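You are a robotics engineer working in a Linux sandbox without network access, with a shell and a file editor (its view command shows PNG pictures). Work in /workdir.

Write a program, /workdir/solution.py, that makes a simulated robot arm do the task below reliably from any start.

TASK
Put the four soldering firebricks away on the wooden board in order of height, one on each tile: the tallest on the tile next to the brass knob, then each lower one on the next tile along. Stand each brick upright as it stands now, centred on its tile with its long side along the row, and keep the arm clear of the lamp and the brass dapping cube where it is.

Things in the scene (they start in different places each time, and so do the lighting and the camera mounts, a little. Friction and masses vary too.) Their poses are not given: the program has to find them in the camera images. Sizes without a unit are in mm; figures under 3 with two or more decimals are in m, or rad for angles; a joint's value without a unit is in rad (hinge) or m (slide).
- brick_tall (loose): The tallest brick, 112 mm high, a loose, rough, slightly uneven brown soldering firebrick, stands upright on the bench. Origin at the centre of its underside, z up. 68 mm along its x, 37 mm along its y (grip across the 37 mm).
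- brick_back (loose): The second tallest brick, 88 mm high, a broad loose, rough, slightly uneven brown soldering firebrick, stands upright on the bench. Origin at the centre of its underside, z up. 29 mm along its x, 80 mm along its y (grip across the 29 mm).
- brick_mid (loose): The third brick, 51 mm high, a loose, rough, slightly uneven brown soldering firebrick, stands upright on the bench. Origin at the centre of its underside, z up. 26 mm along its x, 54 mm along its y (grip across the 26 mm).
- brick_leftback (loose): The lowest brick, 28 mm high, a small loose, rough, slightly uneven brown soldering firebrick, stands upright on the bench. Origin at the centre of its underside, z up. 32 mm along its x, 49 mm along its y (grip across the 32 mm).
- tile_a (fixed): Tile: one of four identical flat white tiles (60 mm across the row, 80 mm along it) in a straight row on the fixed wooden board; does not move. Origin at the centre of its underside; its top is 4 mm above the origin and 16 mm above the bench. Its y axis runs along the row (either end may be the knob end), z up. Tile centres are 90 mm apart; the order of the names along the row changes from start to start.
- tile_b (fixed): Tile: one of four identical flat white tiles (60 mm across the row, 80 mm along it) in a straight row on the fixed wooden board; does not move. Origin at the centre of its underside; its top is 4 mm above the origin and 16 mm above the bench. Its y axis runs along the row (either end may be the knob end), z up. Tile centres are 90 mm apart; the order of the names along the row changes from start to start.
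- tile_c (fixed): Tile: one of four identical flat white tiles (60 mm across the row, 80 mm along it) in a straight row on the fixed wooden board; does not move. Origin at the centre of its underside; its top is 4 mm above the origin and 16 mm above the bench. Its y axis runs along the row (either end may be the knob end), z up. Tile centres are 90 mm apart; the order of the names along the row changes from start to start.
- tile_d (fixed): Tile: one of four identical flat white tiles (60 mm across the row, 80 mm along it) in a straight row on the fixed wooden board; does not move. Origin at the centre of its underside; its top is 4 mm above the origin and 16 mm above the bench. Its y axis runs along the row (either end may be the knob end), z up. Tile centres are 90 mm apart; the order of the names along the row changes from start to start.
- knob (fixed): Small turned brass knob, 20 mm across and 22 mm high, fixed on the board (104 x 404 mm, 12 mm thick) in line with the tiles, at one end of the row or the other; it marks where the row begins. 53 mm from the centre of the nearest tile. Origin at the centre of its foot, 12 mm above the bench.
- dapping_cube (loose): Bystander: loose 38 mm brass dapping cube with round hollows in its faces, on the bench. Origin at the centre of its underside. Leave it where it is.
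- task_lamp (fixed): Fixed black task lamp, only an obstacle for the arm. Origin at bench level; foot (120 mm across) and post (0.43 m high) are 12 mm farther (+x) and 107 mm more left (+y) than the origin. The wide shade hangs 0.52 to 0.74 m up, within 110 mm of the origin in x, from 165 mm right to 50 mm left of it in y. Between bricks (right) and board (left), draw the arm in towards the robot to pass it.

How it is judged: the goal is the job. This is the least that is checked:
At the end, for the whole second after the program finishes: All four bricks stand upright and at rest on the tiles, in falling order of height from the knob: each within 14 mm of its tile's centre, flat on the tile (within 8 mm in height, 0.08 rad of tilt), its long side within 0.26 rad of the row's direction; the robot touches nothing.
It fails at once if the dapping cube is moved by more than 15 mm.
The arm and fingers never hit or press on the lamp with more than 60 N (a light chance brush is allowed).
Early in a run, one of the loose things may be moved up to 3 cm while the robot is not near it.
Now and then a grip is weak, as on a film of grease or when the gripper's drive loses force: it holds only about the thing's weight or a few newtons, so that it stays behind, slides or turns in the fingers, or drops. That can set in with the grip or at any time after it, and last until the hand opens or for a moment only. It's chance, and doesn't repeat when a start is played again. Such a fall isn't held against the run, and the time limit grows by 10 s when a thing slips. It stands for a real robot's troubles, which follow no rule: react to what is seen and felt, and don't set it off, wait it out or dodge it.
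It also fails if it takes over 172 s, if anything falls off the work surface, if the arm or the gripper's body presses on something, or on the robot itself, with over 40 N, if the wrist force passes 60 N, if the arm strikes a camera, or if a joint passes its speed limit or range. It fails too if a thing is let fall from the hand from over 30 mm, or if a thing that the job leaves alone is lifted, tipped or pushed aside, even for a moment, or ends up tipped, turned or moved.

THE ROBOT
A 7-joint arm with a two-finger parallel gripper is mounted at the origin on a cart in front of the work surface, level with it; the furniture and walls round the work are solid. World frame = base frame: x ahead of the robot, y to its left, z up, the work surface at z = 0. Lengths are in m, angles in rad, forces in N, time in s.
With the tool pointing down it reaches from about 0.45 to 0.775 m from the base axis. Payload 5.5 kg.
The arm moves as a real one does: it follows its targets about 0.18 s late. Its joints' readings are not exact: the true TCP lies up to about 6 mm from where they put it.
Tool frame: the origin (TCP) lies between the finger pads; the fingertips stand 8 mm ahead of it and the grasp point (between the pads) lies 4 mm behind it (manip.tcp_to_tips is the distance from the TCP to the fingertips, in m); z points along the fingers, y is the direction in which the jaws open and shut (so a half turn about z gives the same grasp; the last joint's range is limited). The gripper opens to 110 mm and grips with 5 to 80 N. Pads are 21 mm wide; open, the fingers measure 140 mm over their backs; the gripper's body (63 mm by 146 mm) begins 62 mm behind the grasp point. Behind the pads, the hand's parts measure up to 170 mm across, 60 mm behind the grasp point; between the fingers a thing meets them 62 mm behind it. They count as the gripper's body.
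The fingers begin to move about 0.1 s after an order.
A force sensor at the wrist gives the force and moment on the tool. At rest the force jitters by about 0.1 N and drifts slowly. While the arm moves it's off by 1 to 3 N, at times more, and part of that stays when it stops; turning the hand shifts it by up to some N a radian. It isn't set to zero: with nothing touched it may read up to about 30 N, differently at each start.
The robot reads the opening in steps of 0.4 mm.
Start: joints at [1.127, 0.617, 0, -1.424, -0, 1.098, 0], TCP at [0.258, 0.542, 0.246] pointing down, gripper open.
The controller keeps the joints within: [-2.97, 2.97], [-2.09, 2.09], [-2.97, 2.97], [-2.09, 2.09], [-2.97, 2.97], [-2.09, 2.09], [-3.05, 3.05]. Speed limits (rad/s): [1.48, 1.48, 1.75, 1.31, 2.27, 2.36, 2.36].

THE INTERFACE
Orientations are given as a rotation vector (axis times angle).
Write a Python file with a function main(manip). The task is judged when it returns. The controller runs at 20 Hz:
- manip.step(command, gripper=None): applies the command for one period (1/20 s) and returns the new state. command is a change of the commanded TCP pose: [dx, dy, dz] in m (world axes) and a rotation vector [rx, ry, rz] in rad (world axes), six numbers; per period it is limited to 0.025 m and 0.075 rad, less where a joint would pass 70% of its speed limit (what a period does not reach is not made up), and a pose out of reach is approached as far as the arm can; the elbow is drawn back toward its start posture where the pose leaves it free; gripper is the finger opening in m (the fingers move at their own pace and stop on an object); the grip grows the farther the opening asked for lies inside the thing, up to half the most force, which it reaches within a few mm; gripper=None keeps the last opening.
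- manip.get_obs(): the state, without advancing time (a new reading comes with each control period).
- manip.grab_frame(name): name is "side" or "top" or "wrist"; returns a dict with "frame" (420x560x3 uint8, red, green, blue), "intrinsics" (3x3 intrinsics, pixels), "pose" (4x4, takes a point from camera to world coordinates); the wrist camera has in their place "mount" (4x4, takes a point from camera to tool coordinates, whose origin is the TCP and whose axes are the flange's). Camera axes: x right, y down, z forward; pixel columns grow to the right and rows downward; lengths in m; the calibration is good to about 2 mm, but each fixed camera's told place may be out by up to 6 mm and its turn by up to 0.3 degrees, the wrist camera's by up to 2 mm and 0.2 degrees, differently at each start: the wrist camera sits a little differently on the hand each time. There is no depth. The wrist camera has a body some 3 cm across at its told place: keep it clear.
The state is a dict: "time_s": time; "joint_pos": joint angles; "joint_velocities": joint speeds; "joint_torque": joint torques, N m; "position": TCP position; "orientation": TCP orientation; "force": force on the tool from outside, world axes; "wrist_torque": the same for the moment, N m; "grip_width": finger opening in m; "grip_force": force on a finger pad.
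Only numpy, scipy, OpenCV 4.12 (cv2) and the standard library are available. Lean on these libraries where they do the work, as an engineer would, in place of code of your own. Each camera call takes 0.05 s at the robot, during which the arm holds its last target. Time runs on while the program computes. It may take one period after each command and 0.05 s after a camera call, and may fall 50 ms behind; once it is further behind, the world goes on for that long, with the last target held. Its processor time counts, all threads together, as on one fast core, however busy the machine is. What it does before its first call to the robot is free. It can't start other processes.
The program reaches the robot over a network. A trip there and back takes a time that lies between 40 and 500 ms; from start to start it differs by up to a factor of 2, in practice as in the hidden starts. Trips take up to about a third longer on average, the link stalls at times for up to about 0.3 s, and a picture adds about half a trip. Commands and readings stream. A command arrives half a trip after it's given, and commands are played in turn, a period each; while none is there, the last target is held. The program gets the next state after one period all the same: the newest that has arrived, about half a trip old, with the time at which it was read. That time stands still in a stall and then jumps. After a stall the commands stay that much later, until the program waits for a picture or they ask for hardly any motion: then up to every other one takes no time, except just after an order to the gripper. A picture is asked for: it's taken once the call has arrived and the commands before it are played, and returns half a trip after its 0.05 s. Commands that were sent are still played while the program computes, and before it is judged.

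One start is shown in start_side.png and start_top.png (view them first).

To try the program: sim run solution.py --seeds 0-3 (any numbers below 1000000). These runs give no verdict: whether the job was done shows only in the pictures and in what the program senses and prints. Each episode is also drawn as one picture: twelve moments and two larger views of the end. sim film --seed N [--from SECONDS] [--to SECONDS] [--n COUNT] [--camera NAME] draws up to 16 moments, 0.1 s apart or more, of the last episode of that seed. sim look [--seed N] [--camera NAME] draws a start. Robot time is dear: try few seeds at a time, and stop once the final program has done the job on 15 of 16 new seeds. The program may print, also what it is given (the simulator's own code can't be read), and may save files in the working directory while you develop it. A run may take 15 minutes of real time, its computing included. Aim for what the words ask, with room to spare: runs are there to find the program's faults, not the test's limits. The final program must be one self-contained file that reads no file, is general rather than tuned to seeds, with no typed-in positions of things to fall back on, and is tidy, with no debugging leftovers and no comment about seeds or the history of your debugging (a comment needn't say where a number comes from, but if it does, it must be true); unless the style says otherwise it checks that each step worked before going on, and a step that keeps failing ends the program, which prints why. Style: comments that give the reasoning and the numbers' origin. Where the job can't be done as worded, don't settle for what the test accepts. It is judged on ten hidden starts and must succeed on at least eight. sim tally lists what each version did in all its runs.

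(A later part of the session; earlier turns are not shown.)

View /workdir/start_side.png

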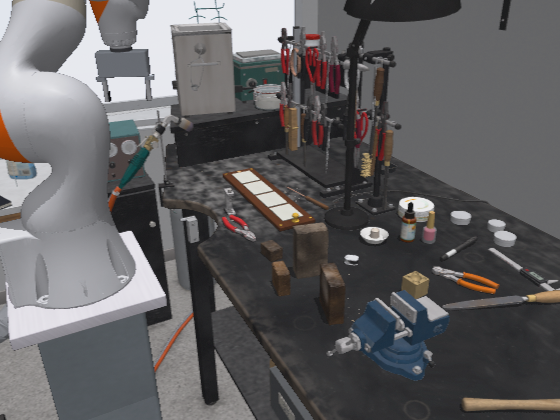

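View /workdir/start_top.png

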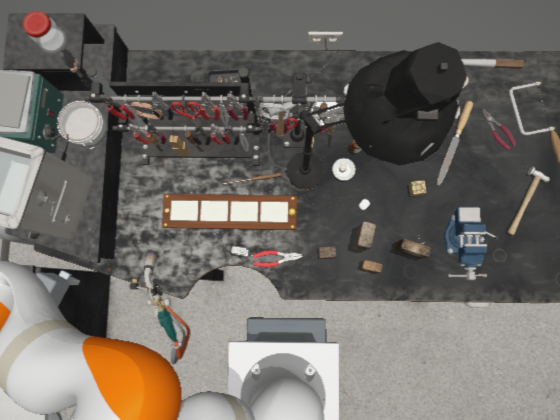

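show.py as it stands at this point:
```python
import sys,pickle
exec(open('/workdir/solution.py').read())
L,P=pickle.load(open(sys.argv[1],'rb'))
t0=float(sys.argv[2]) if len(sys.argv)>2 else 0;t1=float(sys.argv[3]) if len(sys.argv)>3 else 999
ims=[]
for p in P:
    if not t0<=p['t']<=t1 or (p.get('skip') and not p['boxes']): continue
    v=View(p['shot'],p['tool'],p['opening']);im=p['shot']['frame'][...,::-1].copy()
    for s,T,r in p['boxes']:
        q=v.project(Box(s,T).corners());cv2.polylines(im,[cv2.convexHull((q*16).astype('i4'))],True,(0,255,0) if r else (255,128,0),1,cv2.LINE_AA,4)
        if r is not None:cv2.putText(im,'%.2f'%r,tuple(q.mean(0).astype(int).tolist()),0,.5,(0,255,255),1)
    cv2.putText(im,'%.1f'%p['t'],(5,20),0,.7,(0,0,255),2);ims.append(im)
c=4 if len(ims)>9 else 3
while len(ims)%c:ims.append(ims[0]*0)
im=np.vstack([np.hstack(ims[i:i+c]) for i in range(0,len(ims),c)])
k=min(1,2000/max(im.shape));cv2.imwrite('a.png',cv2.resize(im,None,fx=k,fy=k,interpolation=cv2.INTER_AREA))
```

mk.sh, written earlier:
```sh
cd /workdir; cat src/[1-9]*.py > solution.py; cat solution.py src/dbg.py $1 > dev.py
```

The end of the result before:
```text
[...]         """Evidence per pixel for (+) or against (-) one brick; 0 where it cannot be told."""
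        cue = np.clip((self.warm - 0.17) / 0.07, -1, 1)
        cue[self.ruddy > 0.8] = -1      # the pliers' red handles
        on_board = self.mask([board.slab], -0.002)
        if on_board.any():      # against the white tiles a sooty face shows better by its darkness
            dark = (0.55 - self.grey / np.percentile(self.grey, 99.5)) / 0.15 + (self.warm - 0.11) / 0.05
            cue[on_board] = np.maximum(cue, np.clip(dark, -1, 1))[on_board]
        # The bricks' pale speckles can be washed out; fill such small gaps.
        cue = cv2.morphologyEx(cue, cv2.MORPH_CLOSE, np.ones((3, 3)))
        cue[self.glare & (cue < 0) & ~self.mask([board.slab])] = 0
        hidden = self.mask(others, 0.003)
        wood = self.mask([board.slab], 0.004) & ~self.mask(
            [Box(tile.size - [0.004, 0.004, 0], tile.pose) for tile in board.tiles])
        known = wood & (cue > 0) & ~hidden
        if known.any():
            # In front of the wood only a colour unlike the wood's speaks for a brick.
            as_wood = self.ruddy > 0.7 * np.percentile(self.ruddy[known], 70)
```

```bash
cd /workdir; sh mk.sh src/weak.py; sim run dev.py --seeds 12 | grep -v "carry\|off its";  sh mk.sh src/topple.py; echo "WHO='tall';WHERE=-.2;SIGN=-1" >> dev.py;  sim run dev.py --seeds 0 | grep -v carry; sh mk.sh
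```

```text
seed 12: ran (148.27 s, 5.63 s of it while the program computed)
  peaks (forces smoothed over 0.04 s; joint_speed as a share of its limit): {'wrist_N': 22.16, 'joint_speed': 0.43}
  printed:
          board (array([0.5127, 0.1905, 0.0077]), np.float64(1.495))
       >> weak at 21.6
          in hand (array([ 0.2308, -1.0237,  2.0879]), array([0.0748, 0.    , 0.9972]), np.float64(0.03195615664277027)) [0.506  0.2348 0.0497] 1.1843513511121273
          touch True after 6.2 mm
      26.2 s  lowest brick: it slipped or met something
       >> weak at 57.7
          unmoved 0.00 of 40 at 58.2 0.09964300319552422
          in hand (array([ -0.2795,  -5.71  , -22.8507]), array([ 0.1295, -0.0001,  0.9916]), np.float64(0.012946614736256652)) [0.5349 0.005  0.0686] 0.05035555084759835
      59.8 s  third brick: it slipped or met something
       >> weak at 102.8
          in hand (array([  0.5324,   9.6953, -23.6134]), array([ 0.0288, -0.0003,  0.9996]), np.float64(0.002147916840941705)) [ 0.4559 -0.0834  0.0749] 1.0752703249454498
     104.1 s  second brick: it slipped or met something
          board (array([0.5128, 0.1899, 0.0071]), np.float64(1.495))
     146.6 s  all four bricks stand on their tiles
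    saved d/r_21848115.pkl
seed 12 drawn, picture: /workdir/pics/film_33_12.png
1 run
seed 0: ran (163.77 s, 5.21 s of it while the program computed)
  peaks (forces smoothed over 0.04 s; joint_speed as a share of its limit): {'wrist_N': 27.25, 'joint_speed': 0.55}
  printed:
          board (array([0.5228, 0.1531, 0.0072]), np.float64(1.464))
      15.2 s  lowest brick: the grip does not come to its force
      39.6 s  lowest brick: 0.7 mm off its tile's centre, 0.00 rad off the row
      60.5 s  third brick: 0.6 mm off its tile's centre, 0.00 rad off the row
      79.9 s  second brick: 0.5 mm off its tile's centre, 0.00 rad off the row
       >> topple tall 98.0917 [ 0.4787 -0.2034  0.065 ] [-0.9805  0.1963  0.    ]
      98.1 s  tall brick: toppled by harness
          update 99.4 tall False moved 0 mm ag 0.47
          likeness 0.15 at 105.6 0.112 [ 0.9789 -0.2043  0.    ]
          board None
     121.7 s  tall brick: fallen over, tipping it up
          touch False after 3.0 mm
          touch True after 1.5 mm
     158.6 s  tall brick: 1.1 mm off its tile's centre, 0.00 rad off the row
          board (array([0.5229, 0.1527, 0.0066]), np.float64(1.464))
     161.9 s  tall brick: 4.1 mm off its tile's centre, 0.00 rad off the row
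     161.9 s  second brick: 3.1 mm off its tile's centre, 0.00 rad off the row
     161.9 s  third brick: 2.7 mm off its tile's centre, 0.00 rad off the row
     161.9 s  lowest brick: 1.6 mm off its tile's centre, 0.00 rad off the row
     161.9 s  all four bricks stand on their tiles
    saved d/r_21866872.pkl
seed 0 drawn, picture: /workdir/pics/film_34_0.png
1 run
```

```bash
cd /workdir; md5sum solution.py; sim run solution.py --seeds 100-107 > f1.txt; python3 - <<'E'
import re
for blk in open('/workdir/f1.txt').read().split('seed ')[1:]:
    L=blk.splitlines();off=[l for l in L if 'off its' in l]
    print('seed','\n'.join(l for l in L if 'off its' not in l and 'printed' not in l), [re.search(r'([\d.]+) mm',l)[1] for l in off] or '')
E
```

```text
b98e05455c12c895c1b95781aedb2d33  solution.py
seed 100: ran (92.13 s, 3.0 s of it while the program computed)
  peaks (forces smoothed over 0.04 s; joint_speed as a share of its limit): {'wrist_N': 23.03, 'joint_speed': 0.46}
      90.6 s  all four bricks stand on their tiles ['0.6', '2.4', '0.6', '0.4', '2.6', '2.3', '0.8', '0.8']
seed 101: ran (98.07 s, 3.33 s of it while the program computed)
  peaks (forces smoothed over 0.04 s; joint_speed as a share of its limit): {'wrist_N': 25.65, 'joint_speed': 0.45}
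      96.5 s  all four bricks stand on their tiles ['0.5', '1.0', '2.1', '0.6', '0.4', '1.9', '0.8', '1.4']
seed 102: ran (96.96 s, 3.53 s of it while the program computed)
  peaks (forces smoothed over 0.04 s; joint_speed as a share of its limit): {'wrist_N': 21.02, 'joint_speed': 0.46}
      95.4 s  all four bricks stand on their tiles ['0.6', '0.3', '0.3', '0.3', '0.3', '0.6', '0.6', '0.6']
seed 103: ran (100.99 s, 3.33 s of it while the program computed)
  peaks (forces smoothed over 0.04 s; joint_speed as a share of its limit): {'wrist_N': 26.93, 'joint_speed': 0.47}
      77.9 s  lowest brick: the grip does not come to its force
      99.5 s  all four bricks stand on their tiles ['0.2', '1.9', '0.6', '0.9', '1.0', '1.7', '0.9', '1.3']
seed 104: ran (102.12 s, 2.83 s of it while the program computed)
  peaks (forces smoothed over 0.04 s; joint_speed as a share of its limit): {'wrist_N': 23.2, 'joint_speed': 0.47}
     100.6 s  all four bricks stand on their tiles ['0.3', '0.9', '0.6', '0.6', '4.0', '2.6', '2.1', '1.1']
seed 105: ran (101.31 s, 2.96 s of it while the program computed)
  peaks (forces smoothed over 0.04 s; joint_speed as a share of its limit): {'wrist_N': 23.12, 'joint_speed': 0.39}
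      99.8 s  all four bricks stand on their tiles ['1.7', '1.6', '0.8', '1.5', '2.7', '3.0', '2.8', '2.6']
seed 106: ran (103.09 s, 3.0 s of it while the program computed)
  peaks (forces smoothed over 0.04 s; joint_speed as a share of its limit): {'wrist_N': 21.59, 'joint_speed': 0.39}
     101.6 s  all four bricks stand on their tiles ['0.5', '0.5', '0.5', '0.7', '3.0', '0.7', '0.7', '0.1']
seed 107: ran (92.87 s, 2.76 s of it while the program computed)
  peaks (forces smoothed over 0.04 s; joint_speed as a share of its limit): {'wrist_N': 26.84, 'joint_speed': 0.37}
      91.3 s  all four bricks stand on their tiles ['0.4', '0.5', '0.5', '0.5', '0.6', '0.7', '0.5', '0.3']
seed 100 drawn, picture: /workdir/pics/film_42_100.png 
seed 101 drawn, picture: /workdir/pics/film_42_101.png 
seed 102 drawn, picture: /workdir/pics/film_42_102.png 
seed 103 drawn, picture: /workdir/pics/film_42_103.png 
seed 104 drawn, picture: /workdir/pics/film_42_104.png 
seed 105 drawn, picture: /workdir/pics/film_42_105.png 
seed 106 drawn, picture: /workdir/pics/film_42_106.png 
seed 107 drawn, picture: /workdir/pics/film_42_107.png
8 run
```

```bash
cd /workdir; sim run solution.py --seeds 108-115 > f2.txt; python3 - <<'E'
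import re,glob,cv2,numpy as np
for blk in open('/workdir/f2.txt').read().split('seed ')[1:]:
    L=blk.splitlines();off=[l for l in L if 'off its' in l]
    print('seed','\n'.join(l for l in L if 'off its' not in l and 'printed' not in l), [re.search(r'([\d.]+) mm',l)[1] for l in off] or '')
ims=[cv2.imread(glob.glob(f'pics/film_*_{s}.png')[0]) for s in range(100,116)]
def mont(f,c):
    t=[f(i) for i in ims];return (255*(np.vstack([np.hstack(t[k:k+c]) for k in range(0,16,c)])/255.)**.7).astype('u1')
cv2.imwrite('a.png',mont(lambda i:i[675:875,20:600],3) if 0 else mont(lambda i:i[675:875,60:560],4))
cv2.imwrite('b.png',mont(lambda i:cv2.resize(i[500:640,990:1150],None,fx=3,fy=3,interpolation=cv2.INTER_CUBIC),4))
E
sim tally
```

View /workdir/a.png

View /workdir/b.png

```text
seed 108: ran (103.87 s, 3.24 s of it while the program computed)
  peaks (forces smoothed over 0.04 s; joint_speed as a share of its limit): {'wrist_N': 20.19, 'joint_speed': 0.43}
     102.3 s  all four bricks stand on their tiles ['0.6', '0.5', '0.7', '0.5', '3.0', '2.0', '2.0', '0.9']
seed 109: ran (102.6 s, 3.16 s of it while the program computed)
  peaks (forces smoothed over 0.04 s; joint_speed as a share of its limit): {'wrist_N': 21.71, 'joint_speed': 0.46}
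     101.1 s  all four bricks stand on their tiles ['1.6', '1.7', '1.8', '2.2', '4.9', '4.1', '3.0', '2.6']
seed 110: ran (73.0 s, 2.47 s of it while the program computed)
  peaks (forces smoothed over 0.04 s; joint_speed as a share of its limit): {'wrist_N': 20.18, 'joint_speed': 0.37}
    Stopped: the hand has no room to move any of the bricks. ['0.9', '2.3', '0.4']
seed 111: ran (91.46 s, 3.14 s of it while the program computed)
  peaks (forces smoothed over 0.04 s; joint_speed as a share of its limit): {'wrist_N': 24.87, 'joint_speed': 0.36}
      89.9 s  all four bricks stand on their tiles ['0.9', '0.5', '0.7', '0.4', '1.2', '1.4', '1.7', '1.6']
seed 112: ran (108.24 s, 3.17 s of it while the program computed)
  peaks (forces smoothed over 0.04 s; joint_speed as a share of its limit): {'wrist_N': 25.67, 'joint_speed': 0.47}
      37.7 s  lowest brick: the grip does not come to its force
     106.7 s  all four bricks stand on their tiles ['0.8', '1.5', '1.3', '0.2', '2.3', '2.9', '2.2', '0.6']
seed 113: ran (93.53 s, 2.85 s of it while the program computed)
  peaks (forces smoothed over 0.04 s; joint_speed as a share of its limit): {'wrist_N': 26.76, 'joint_speed': 0.41}
      92.0 s  all four bricks stand on their tiles ['1.0', '0.0', '0.0', '0.1', '1.2', '1.0', '0.4', '0.4']
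seed 114: stopped at 43.38 s: the force at the wrist passed 60 N (43.38 s, 1.99 s of it while the program computed)
  peaks (forces smoothed over 0.04 s; joint_speed as a share of its limit): {'wrist_N': 64.09, 'joint_speed': 0.38} ['0.2']
seed 115: ran (100.42 s, 2.98 s of it while the program computed)
  peaks (forces smoothed over 0.04 s; joint_speed as a share of its limit): {'wrist_N': 22.21, 'joint_speed': 0.43}
      98.9 s  all four bricks stand on their tiles ['1.0', '0.7', '0.0', '0.5', '0.8', '1.2', '1.0', '2.5']
seed 108 drawn, picture: /workdir/pics/film_50_108.png 
seed 109 drawn, picture: /workdir/pics/film_50_109.png 
seed 110 drawn, picture: /workdir/pics/film_50_110.png 
seed 111 drawn, picture: /workdir/pics/film_50_111.png 
seed 112 drawn, picture: /workdir/pics/film_50_112.png 
seed 113 drawn, picture: /workdir/pics/film_50_113.png 
seed 114 drawn, picture: /workdir/pics/film_50_114.png 
seed 115 drawn, picture: /workdir/pics/film_50_115.png
8 run 
versions 1-7: 14 runs
version 8, dev.py: 1 runs, on seeds 1; peak wrist force 10 N, highest fall 0 mm, largest shift of a thing to be left alone 0 mm
version 9, dev.py: 1 runs, on seeds 1; peak wrist force 3 N, highest fall 2 mm, largest shift of a thing to be left alone 0 mm
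version 10, dev.py: 1 runs, on seeds 3; peak wrist force 25 N, highest fall 1 mm, largest shift of a thing to be left alone 0 mm
version 11, dev.py: 1 runs, on seeds 1; peak wrist force 22 N, highest fall 1 mm, largest shift of a thing to be left alone 0 mm
version 12, dev.py: 1 runs, on seeds 3; peak wrist force 24 N, highest fall 0 mm, largest shift of a thing to be left alone 0 mm
version 13, dev.py: 1 runs, on seeds 3; peak wrist force 24 N, highest fall 4 mm, largest shift of a thing to be left alone 0 mm
version 14, dev.py: 1 runs, on seeds 1; peak wrist force 28 N, highest fall 2 mm, largest shift of a thing to be left alone 0 mm
version 15, dev.py: 6 runs, on seeds 10-15; peak wrist force 25 N, highest fall 0 mm, largest shift of a thing to be left alone 0 mm
version 16, dev.py: 5 runs, on seeds 13,15-18; peak wrist force 29 N, highest fall 0 mm, largest shift of a thing to be left alone 0 mm
version 17, dev.py: 1 runs, on seeds 12; peak wrist force 22 N, highest fall 2 mm, largest shift of a thing to be left alone 0 mm
version 18, dev.py: 1 runs, on seeds 0; peak wrist force 27 N, highest fall 0 mm, largest shift of a thing to be left alone 0 mm
version 19, solution.py as it stands: 16 runs, on seeds 100-115; peak wrist force 64 N, highest fall 0 mm, largest shift of a thing to be left alone 0 mm
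```

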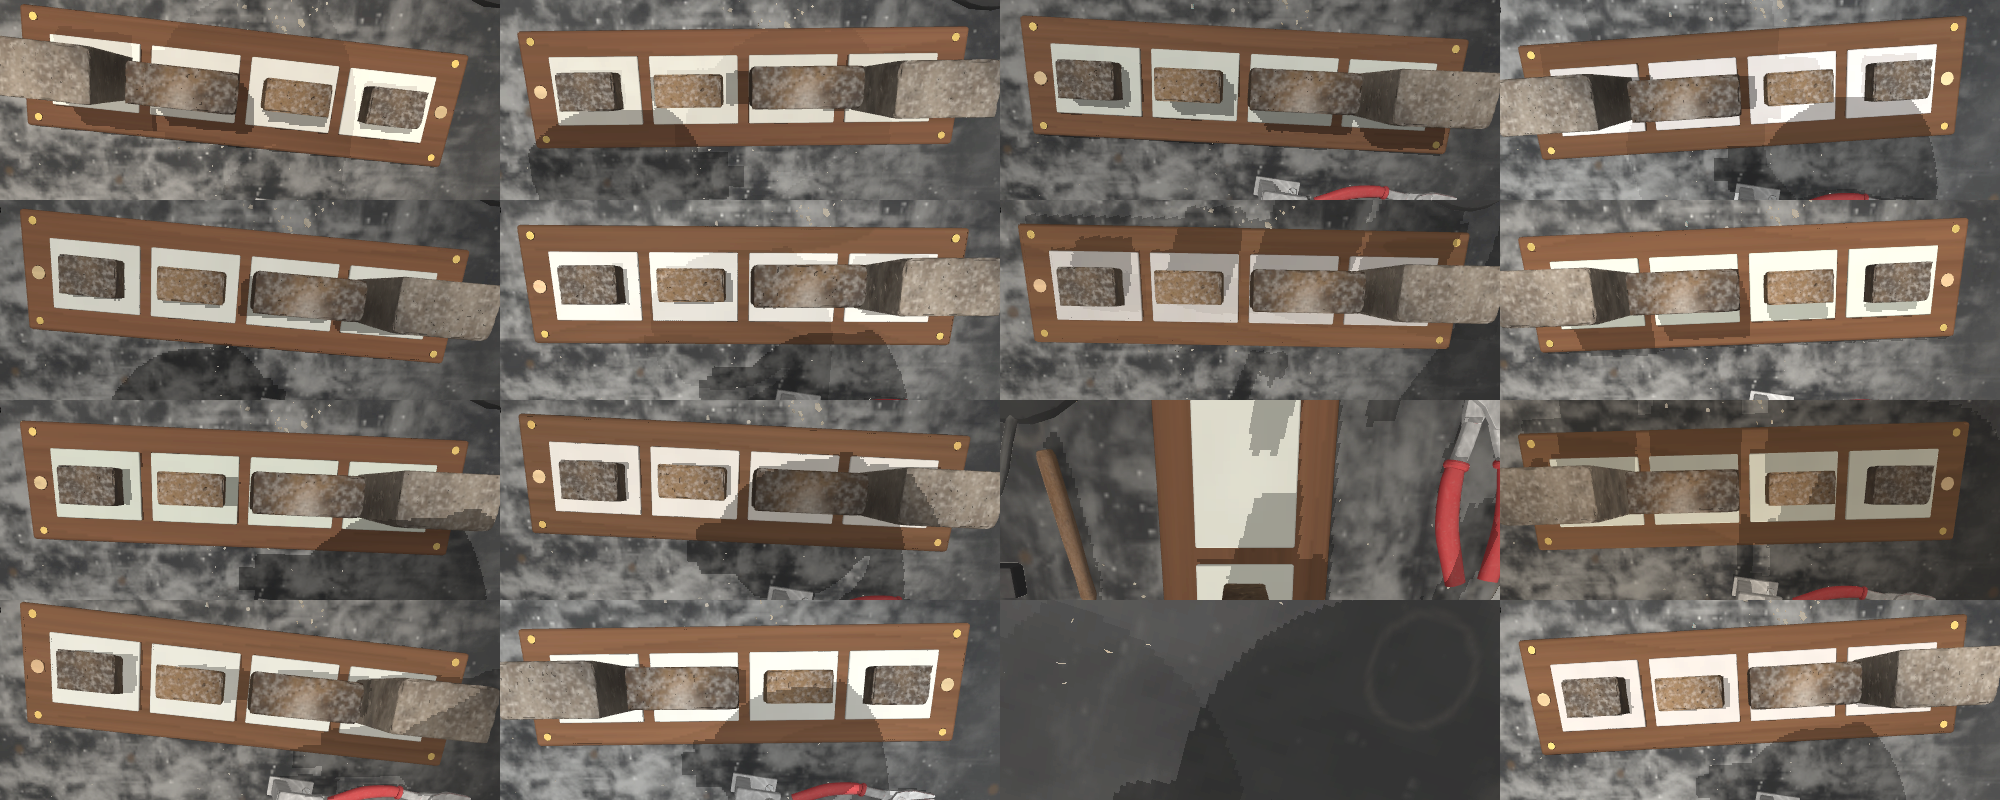

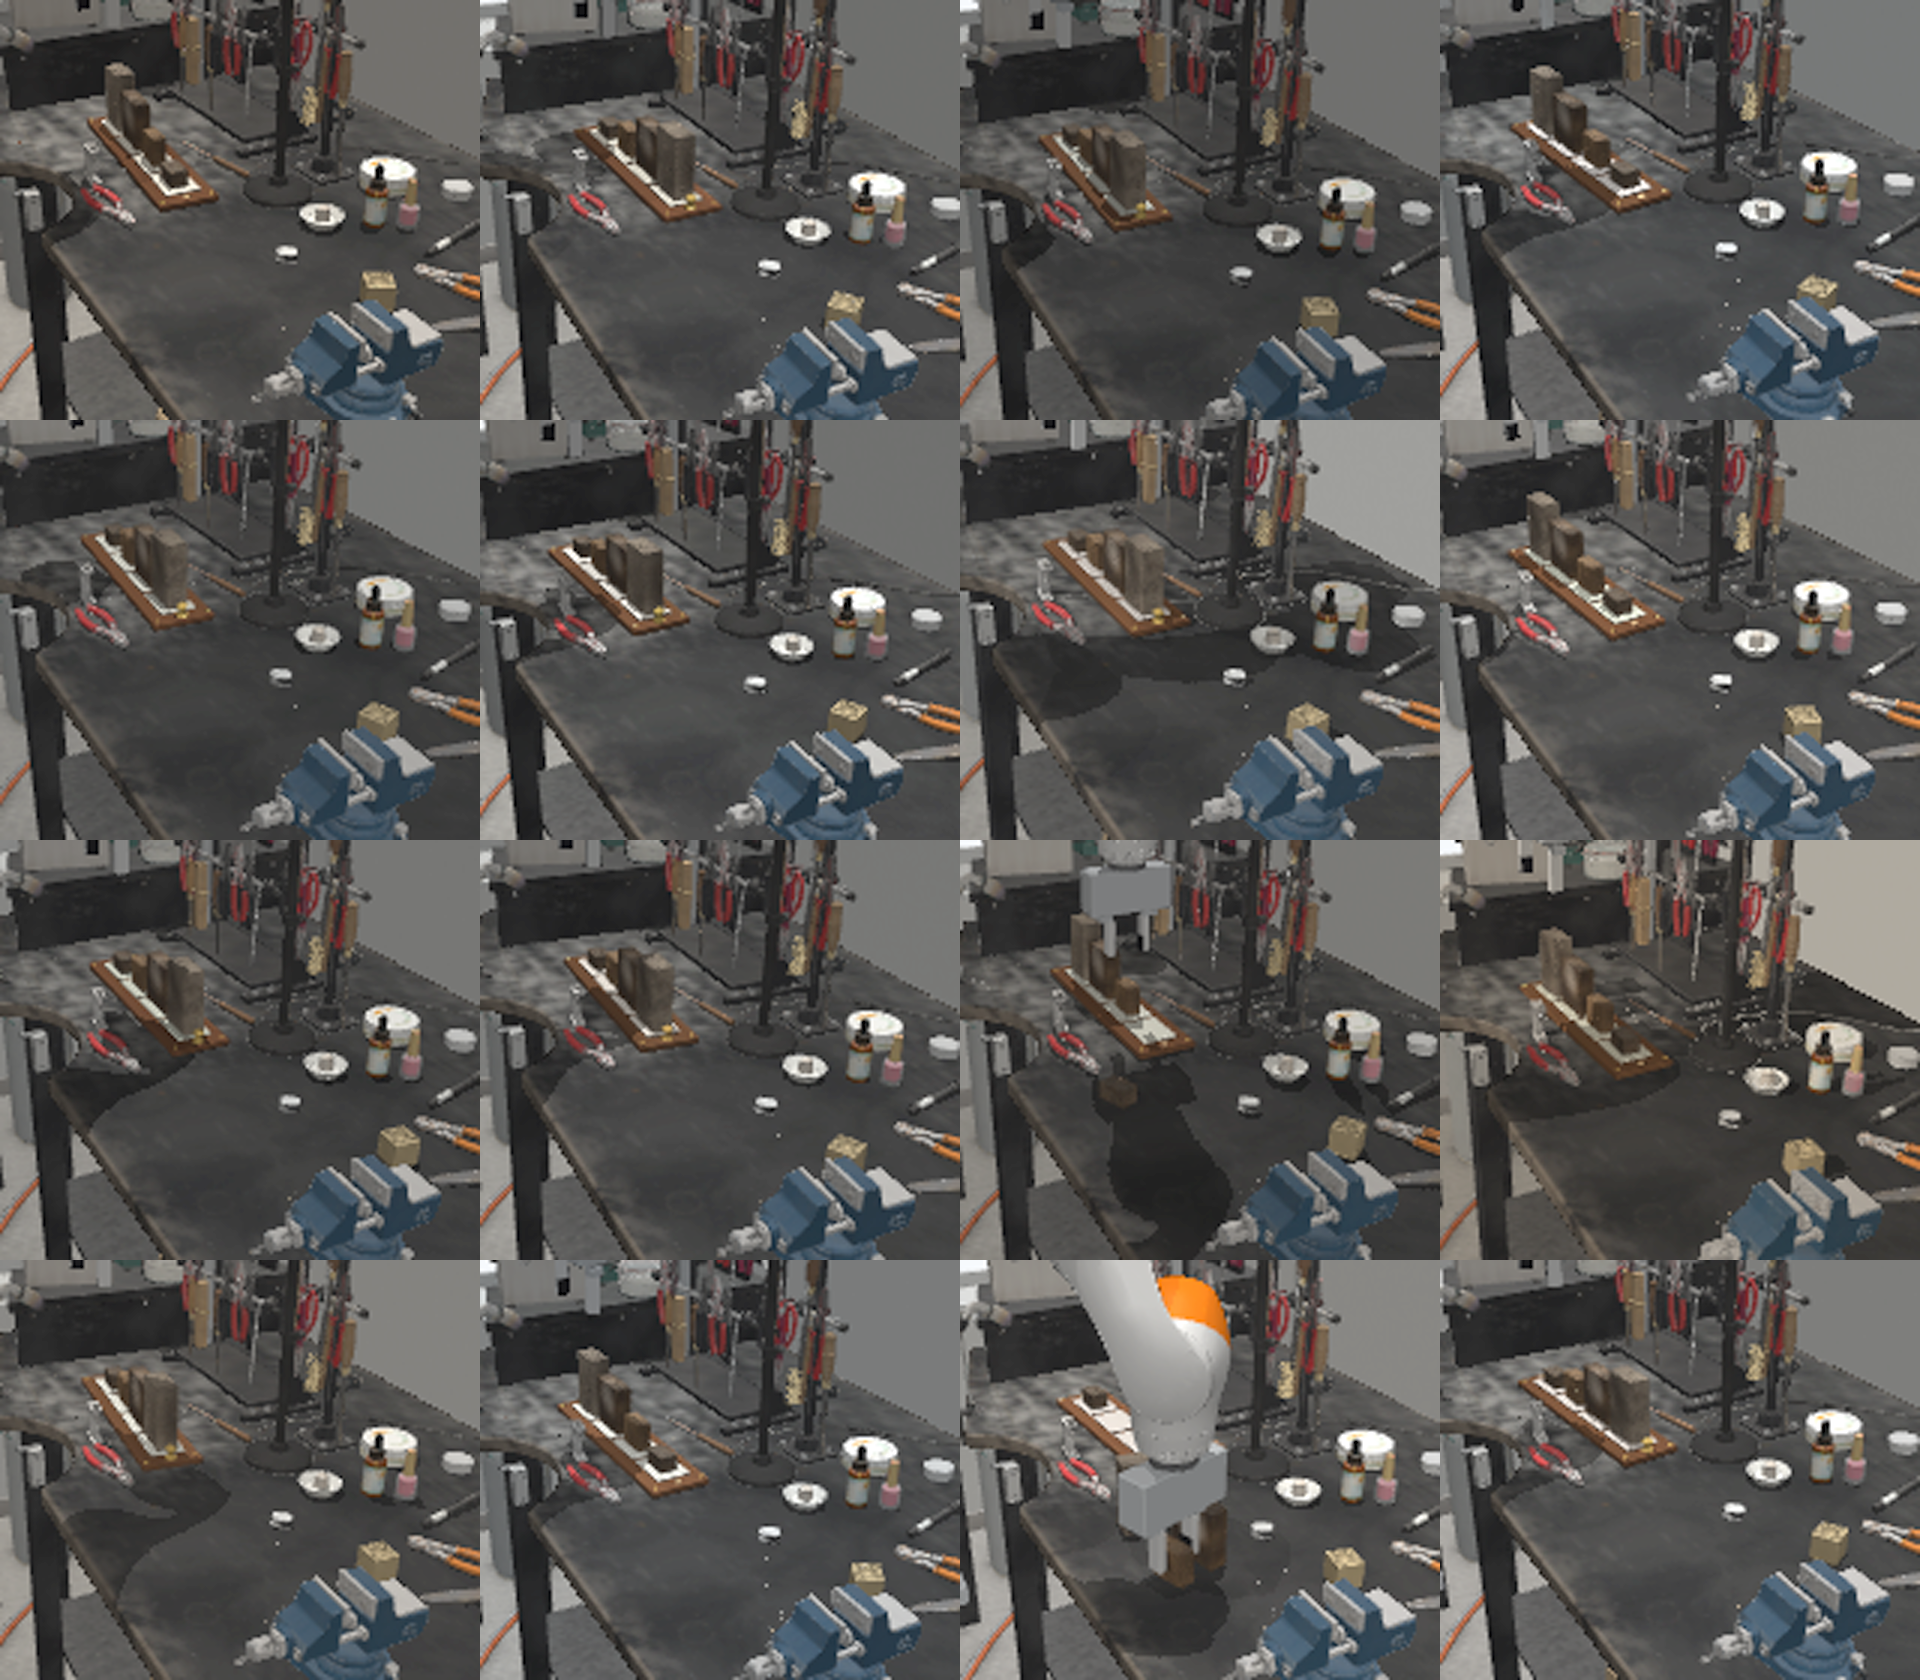

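```bash
cd /workdir; sim film --seed 114 --from 41.5 --to 43.4 --n 6 --camera side; sim film --seed 114 --from 36 --to 43.4 --n 12 --camera wrist; cat > src/x.py <<'E'
_ns=Job.next_step
def _n(self,w):
    pickle.dump((self.scene.__dict__.keys() and {k:(v.size,v.pose) for k,v in self.scene.bricks.items()},self.scene.board.slab.pose,self.arm.target),open('d/s_%d_%d.pkl'%(self.scene.shade[0]*1e3+self.scene.cube.centre[0]*1e4,len(w)),'wb'))
    print({k:(v.centre,round(heading(v.axes[:,0]),2)) for k,v in self.scene.bricks.items()})
    return _ns(self,w)
Job.next_step=_n
E
sh mk.sh src/x.py; sim run dev.py --seeds 110;sim run dev.py --seeds 114; ls -t d | head -12; ls -t pics/part* | head -2
```

```text
picture: /workdir/pics/part_4_114.png
picture: /workdir/pics/part_5_114.png
seed 110: ran (72.63 s, 2.19 s of it while the program computed)
  peaks (forces smoothed over 0.04 s; joint_speed as a share of its limit): {'wrist_N': 21.35, 'joint_speed': 0.36}
  printed:
          board (array([0.532 , 0.1661, 0.0076]), np.float64(1.561))
    {'tall': (array([ 0.3694, -0.2576,  0.056 ]), np.float64(0.29)), 'second': (array([ 0.4593, -0.2396,  0.044 ]), np.float64(-1.54)), 'third': (array([ 0.4337, -0.3932,  0.0255]), np.float64(-1.19)), 'lowest': (array([ 0.403, -0.129,  0.014]), np.float64(-1.19))}
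          carry tall underside max 50 uneven 16 xmax 0.540 w 36
      26.8 s  tall brick: 0.9 mm off its tile's centre, 0.00 rad off the row
    {'tall': (array([0.5305, 0.3006, 0.072 ]), np.float64(1.56)), 'second': (array([ 0.459 , -0.2411,  0.044 ]), np.float64(-1.53)), 'third': (array([ 0.434 , -0.3963,  0.0255]), np.float64(-1.18)), 'lowest': (array([ 0.4027, -0.1302,  0.014 ]), np.float64(-1.22))}
          carry second underside max 32 uneven 0 xmax 0.530 w 29
          board None
      47.0 s  second brick: 2.3 mm off its tile's centre, 0.00 rad off the row
    {'tall': (array([0.5305, 0.3006, 0.072 ]), np.float64(1.56)), 'second': (array([0.5298, 0.2101, 0.06  ]), np.float64(-1.58)), 'third': (array([ 0.4339, -0.3963,  0.0255]), np.float64(-1.17)), 'lowest': (array([ 0.4027, -0.1303,  0.014 ]), np.float64(-1.22))}
          carry third underside max 32 uneven 0 xmax 0.531 w 25
      71.2 s  third brick: 0.5 mm off its tile's centre, 0.00 rad off the row
    {'tall': (array([0.5305, 0.3006, 0.072 ]), np.float64(1.56)), 'second': (array([0.5298, 0.2101, 0.06  ]), np.float64(-1.58)), 'third': (array([0.5331, 0.1206, 0.0415]), np.float64(-1.58)), 'lowest': (array([ 0.4027, -0.1303,  0.014 ]), np.float64(-1.22))}
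    Stopped: the hand has no room to move any of the bricks.
    saved d/r_21942179.pkl
seed 110 drawn, picture: /workdir/pics/film_51_110.png
1 run
seed 114: ran (13.4 s, 1.3 s of it while the program computed)
  peaks (forces smoothed over 0.04 s; joint_speed as a share of its limit): {'wrist_N': 1.66, 'joint_speed': 0.37}
  printed:
          board (array([0.5266, 0.1458, 0.0056]), np.float64(1.603))
          update 7.8 second False moved 0 mm ag 0.56
          update 7.8 second False moved 0 mm ag 0.54
          update 7.8 third False moved 0 mm ag 0.71
          update 7.8 third True moved 11 mm ag 0.85
          update 11.4 second False moved 0 mm ag 0.57
          update 11.4 second False moved 0 mm ag 0.56
          update 11.4 third False moved 0 mm ag 0.73
    Stopped: the wrist camera does not show four upright bricks.
    saved d/r_21944399.pkl
seed 114 drawn, picture: /workdir/pics/film_52_114.png
1 run
r_21944399.pkl
r_21942179.pkl
s_6636_1.pkl
s_6636_2.pkl
s_6636_3.pkl
s_6636_4.pkl
r_21866872.pkl
r_21848115.pkl
r_21812653.pkl
r_21811334.pkl
r_21809779.pkl
r_21808830.pkl
pics/part_5_114.png
pics/part_4_114.png
```

```bash
cd /workdir; python3 show.py d/r_21944399.pkl; cat > t9.py <<'E'
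exec(open('solution.py').read())
import pickle
np.set_printoptions(precision=3,suppress=True)
L,P=pickle.load(open('d/r_21942179.pkl','rb'));br,bp,tg=pickle.load(open('d/s_6636_1.pkl','rb'))
class Mm:
    def grab_frame(s,n):return P[0]['shot'] if n=='top' else P[1]['shot']
    def get_obs(s):return L[-1]
j=Job(Mm());s=j.scene;s.board=Board(bp);s.bricks={k:Box(*v) for k,v in br.items()};j.arm.target=tg
g=j.on_tile('lowest');print(s.shade,s.support('lowest',g[0]),g[0].centre,s.board.slab.centre)
h=s.heights('lowest',.006)
for goal in g:
    tool=pose(goal.centre+.004*UP,pointing_down(heading(goal.axes[:,0])));pts=apply(tool,j.arm.surface(.054));c=pts[:,2]-Grid.read(h,pts);print(c.min(),pts[c.argmin()])
L,P=pickle.load(open('d/r_21944399.pkl','rb'));s=Scene(View(P[0]['shot']));print(s.patches,s.cube.centre)
E
python3 t9.py
```

View /workdir/a.png

View /workdir/pics/part_5_114.png

```text
[ 0.609 -0.219] 0.017649032 [0.532 0.031 0.03 ] [0.533 0.166 0.008]
-0.526 [ 0.595 -0.045  0.224]
-0.526 [ 0.606 -0.033  0.224]
[array([ 0.445, -0.248]), array([ 0.412, -0.36 ]), array([ 0.414, -0.144]), array([ 0.362, -0.272])] [ 0.574 -0.383  0.019]
```

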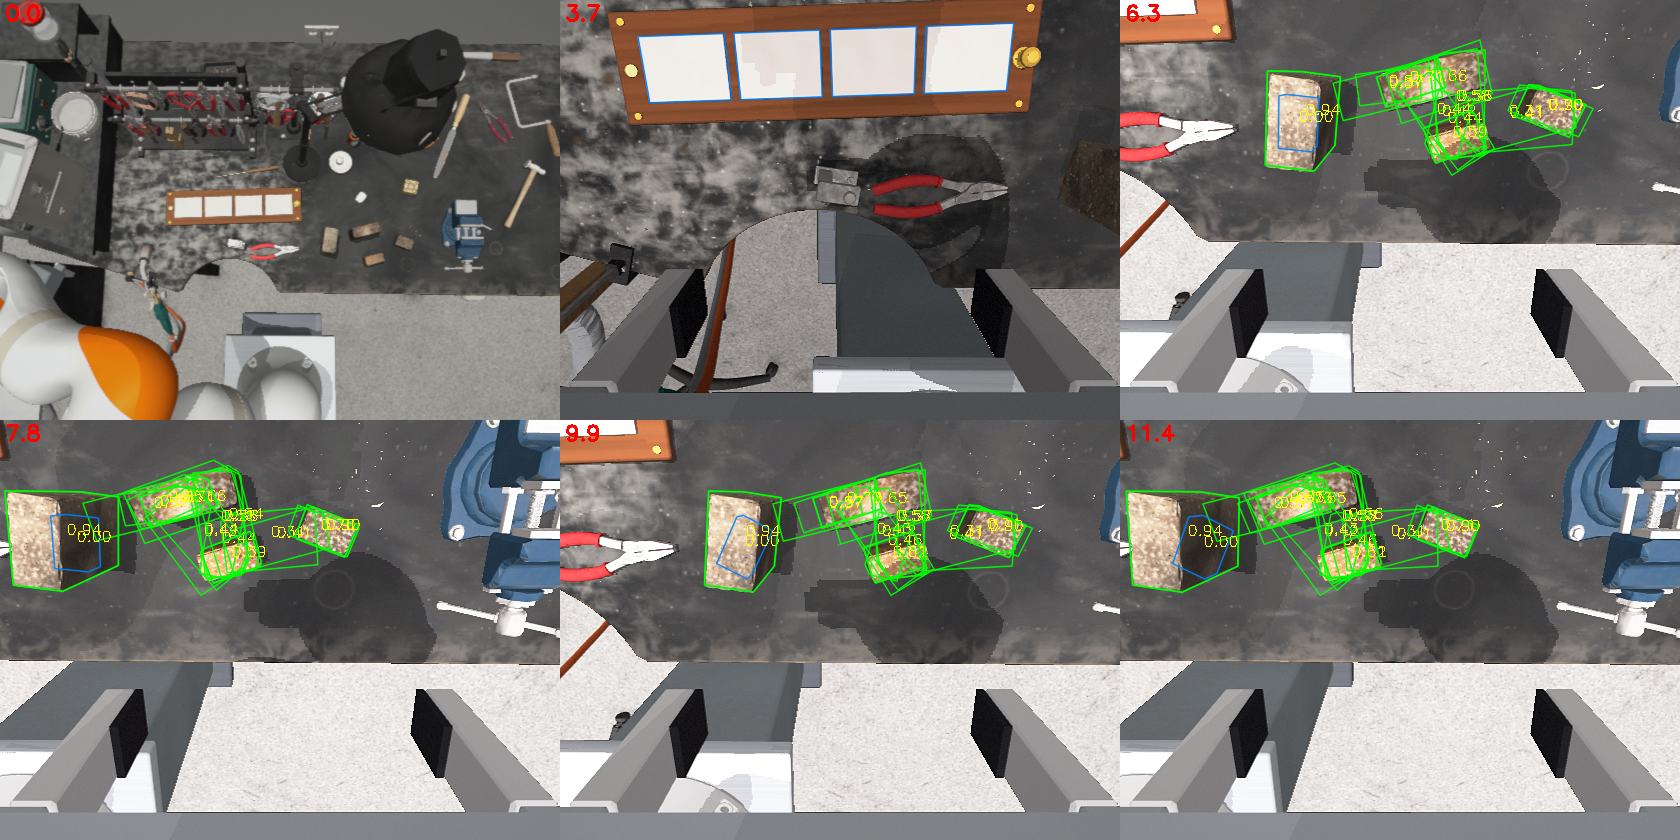

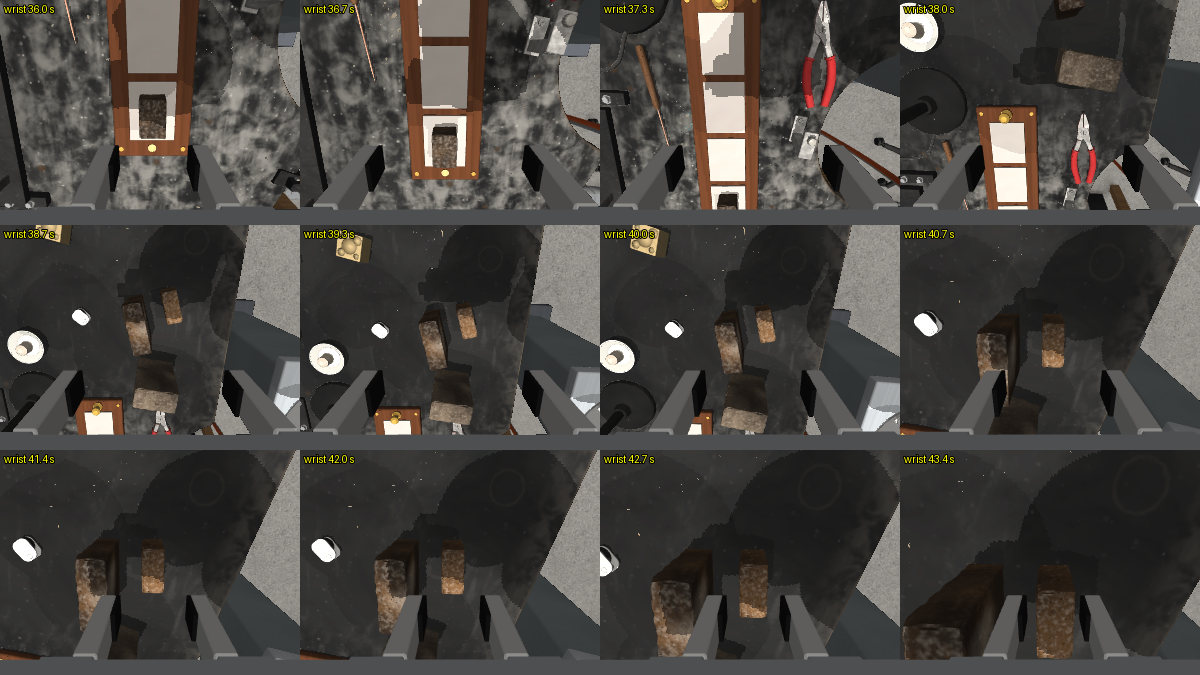

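```bash
cd /workdir; cat > t10.py <<'E'
exec(open('solution.py').read())
import pickle,glob
np.set_printoptions(precision=3,suppress=True)
seen=set();ims=[]
for f in sorted(glob.glob('d/r_*.pkl'))[::-1]:
    L,P=pickle.load(open(f,'rb'));key=tuple(P[0]['shot']['pose'][:3,3].round(4))
    if key in seen:continue
    seen.add(key);v=View(P[0]['shot']);c=find_shade(v);print(c)
    im=(255*(P[0]['shot']['frame'][...,::-1]/255.)**.5).astype('u1').copy();a=np.linspace(0,6.3,40)
    for cc,r,z in((c,.11,.52),(c+SHADE_TO_POST,.06,.015)):
        q=v.project(np.c_[cc[0]+r*np.cos(a),cc[1]+r*np.sin(a),0*a+z]);[cv2.circle(im,tuple(p.round().astype(int).tolist()),0,(0,255,0)) for p in q]
    ims.append(cv2.resize(im[10:210,260:490],None,fx=2,fy=2,interpolation=cv2.INTER_NEAREST))
cv2.imwrite('a.png',np.vstack([np.hstack(ims[i:i+4]) for i in (0,4,8)]))
E
python3 t10.py
```

View /workdir/a.png

View /workdir/pics/part_4_114.png

```text
[ 0.645 -0.234]
[ 0.609 -0.219]
[ 0.657 -0.231]
[ 0.651 -0.228]
[ 0.657 -0.225]
[ 0.657 -0.225]
[ 0.651 -0.234]
[ 0.648 -0.228]
[ 0.654 -0.231]
[ 0.657 -0.222]
[ 0.654 -0.231]
[ 0.651 -0.231]
[ 0.648 -0.225]
[ 0.654 -0.234]
[ 0.657 -0.231]
```

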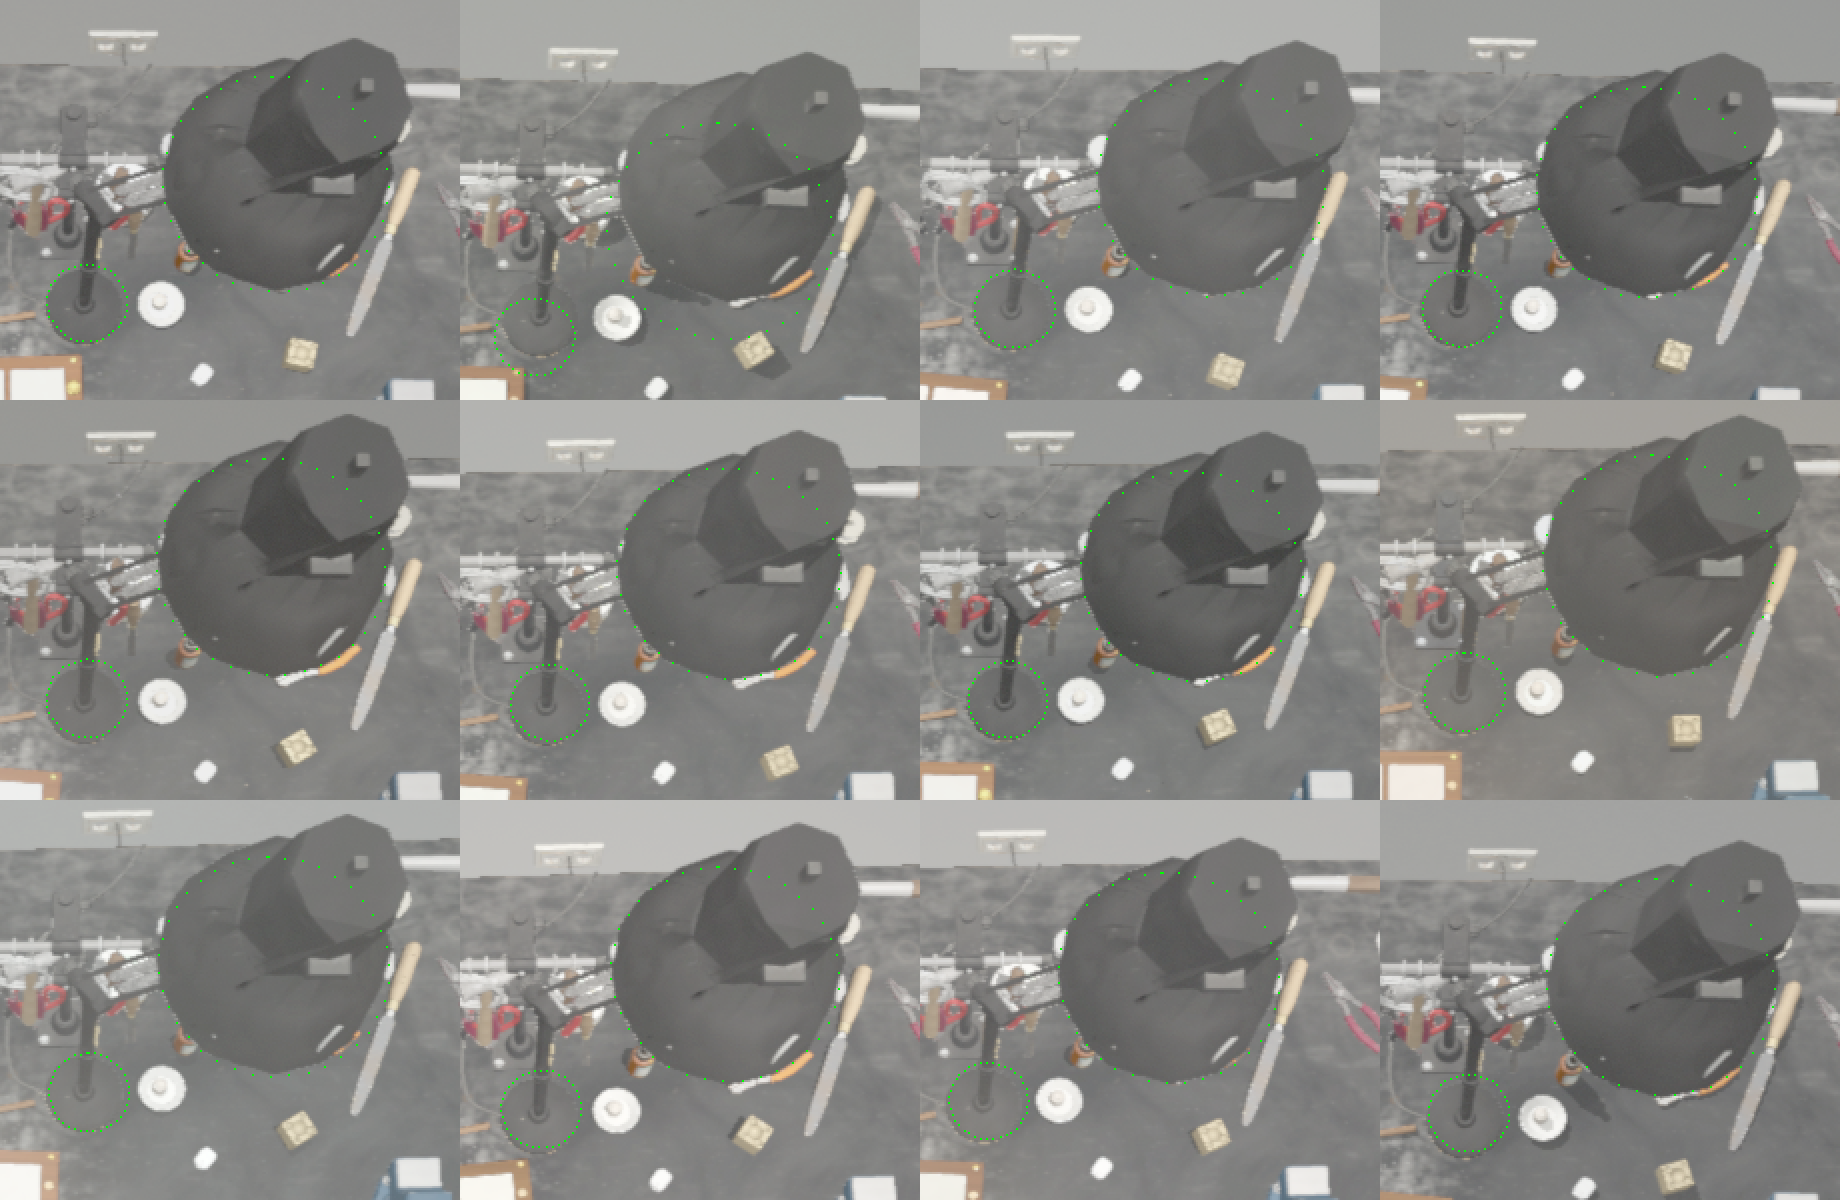

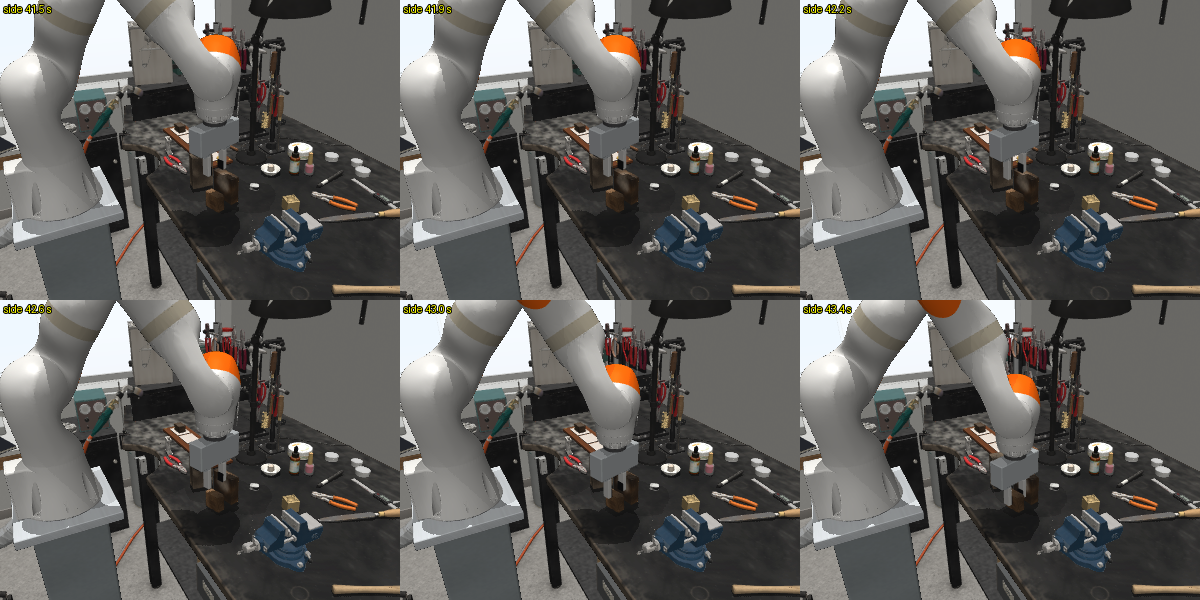

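```bash
cd /workdir; python3 -c "
import cv2,numpy as np
i=cv2.imread('pics/film_50_114.png');p=cv2.imread('pics/part_4_114.png')
g=lambda a:(255*(a/255.)**.55).astype('u1')
cv2.imwrite('a.png',np.hstack([g(cv2.resize(i[675:1125,:600],None,fx=1.6,fy=1.6,interpolation=cv2.INTER_CUBIC)),g(cv2.resize(p[440:530,970:1070],None,fx=8,fy=8,interpolation=cv2.INTER_CUBIC))]))"
```

View /workdir/a.png

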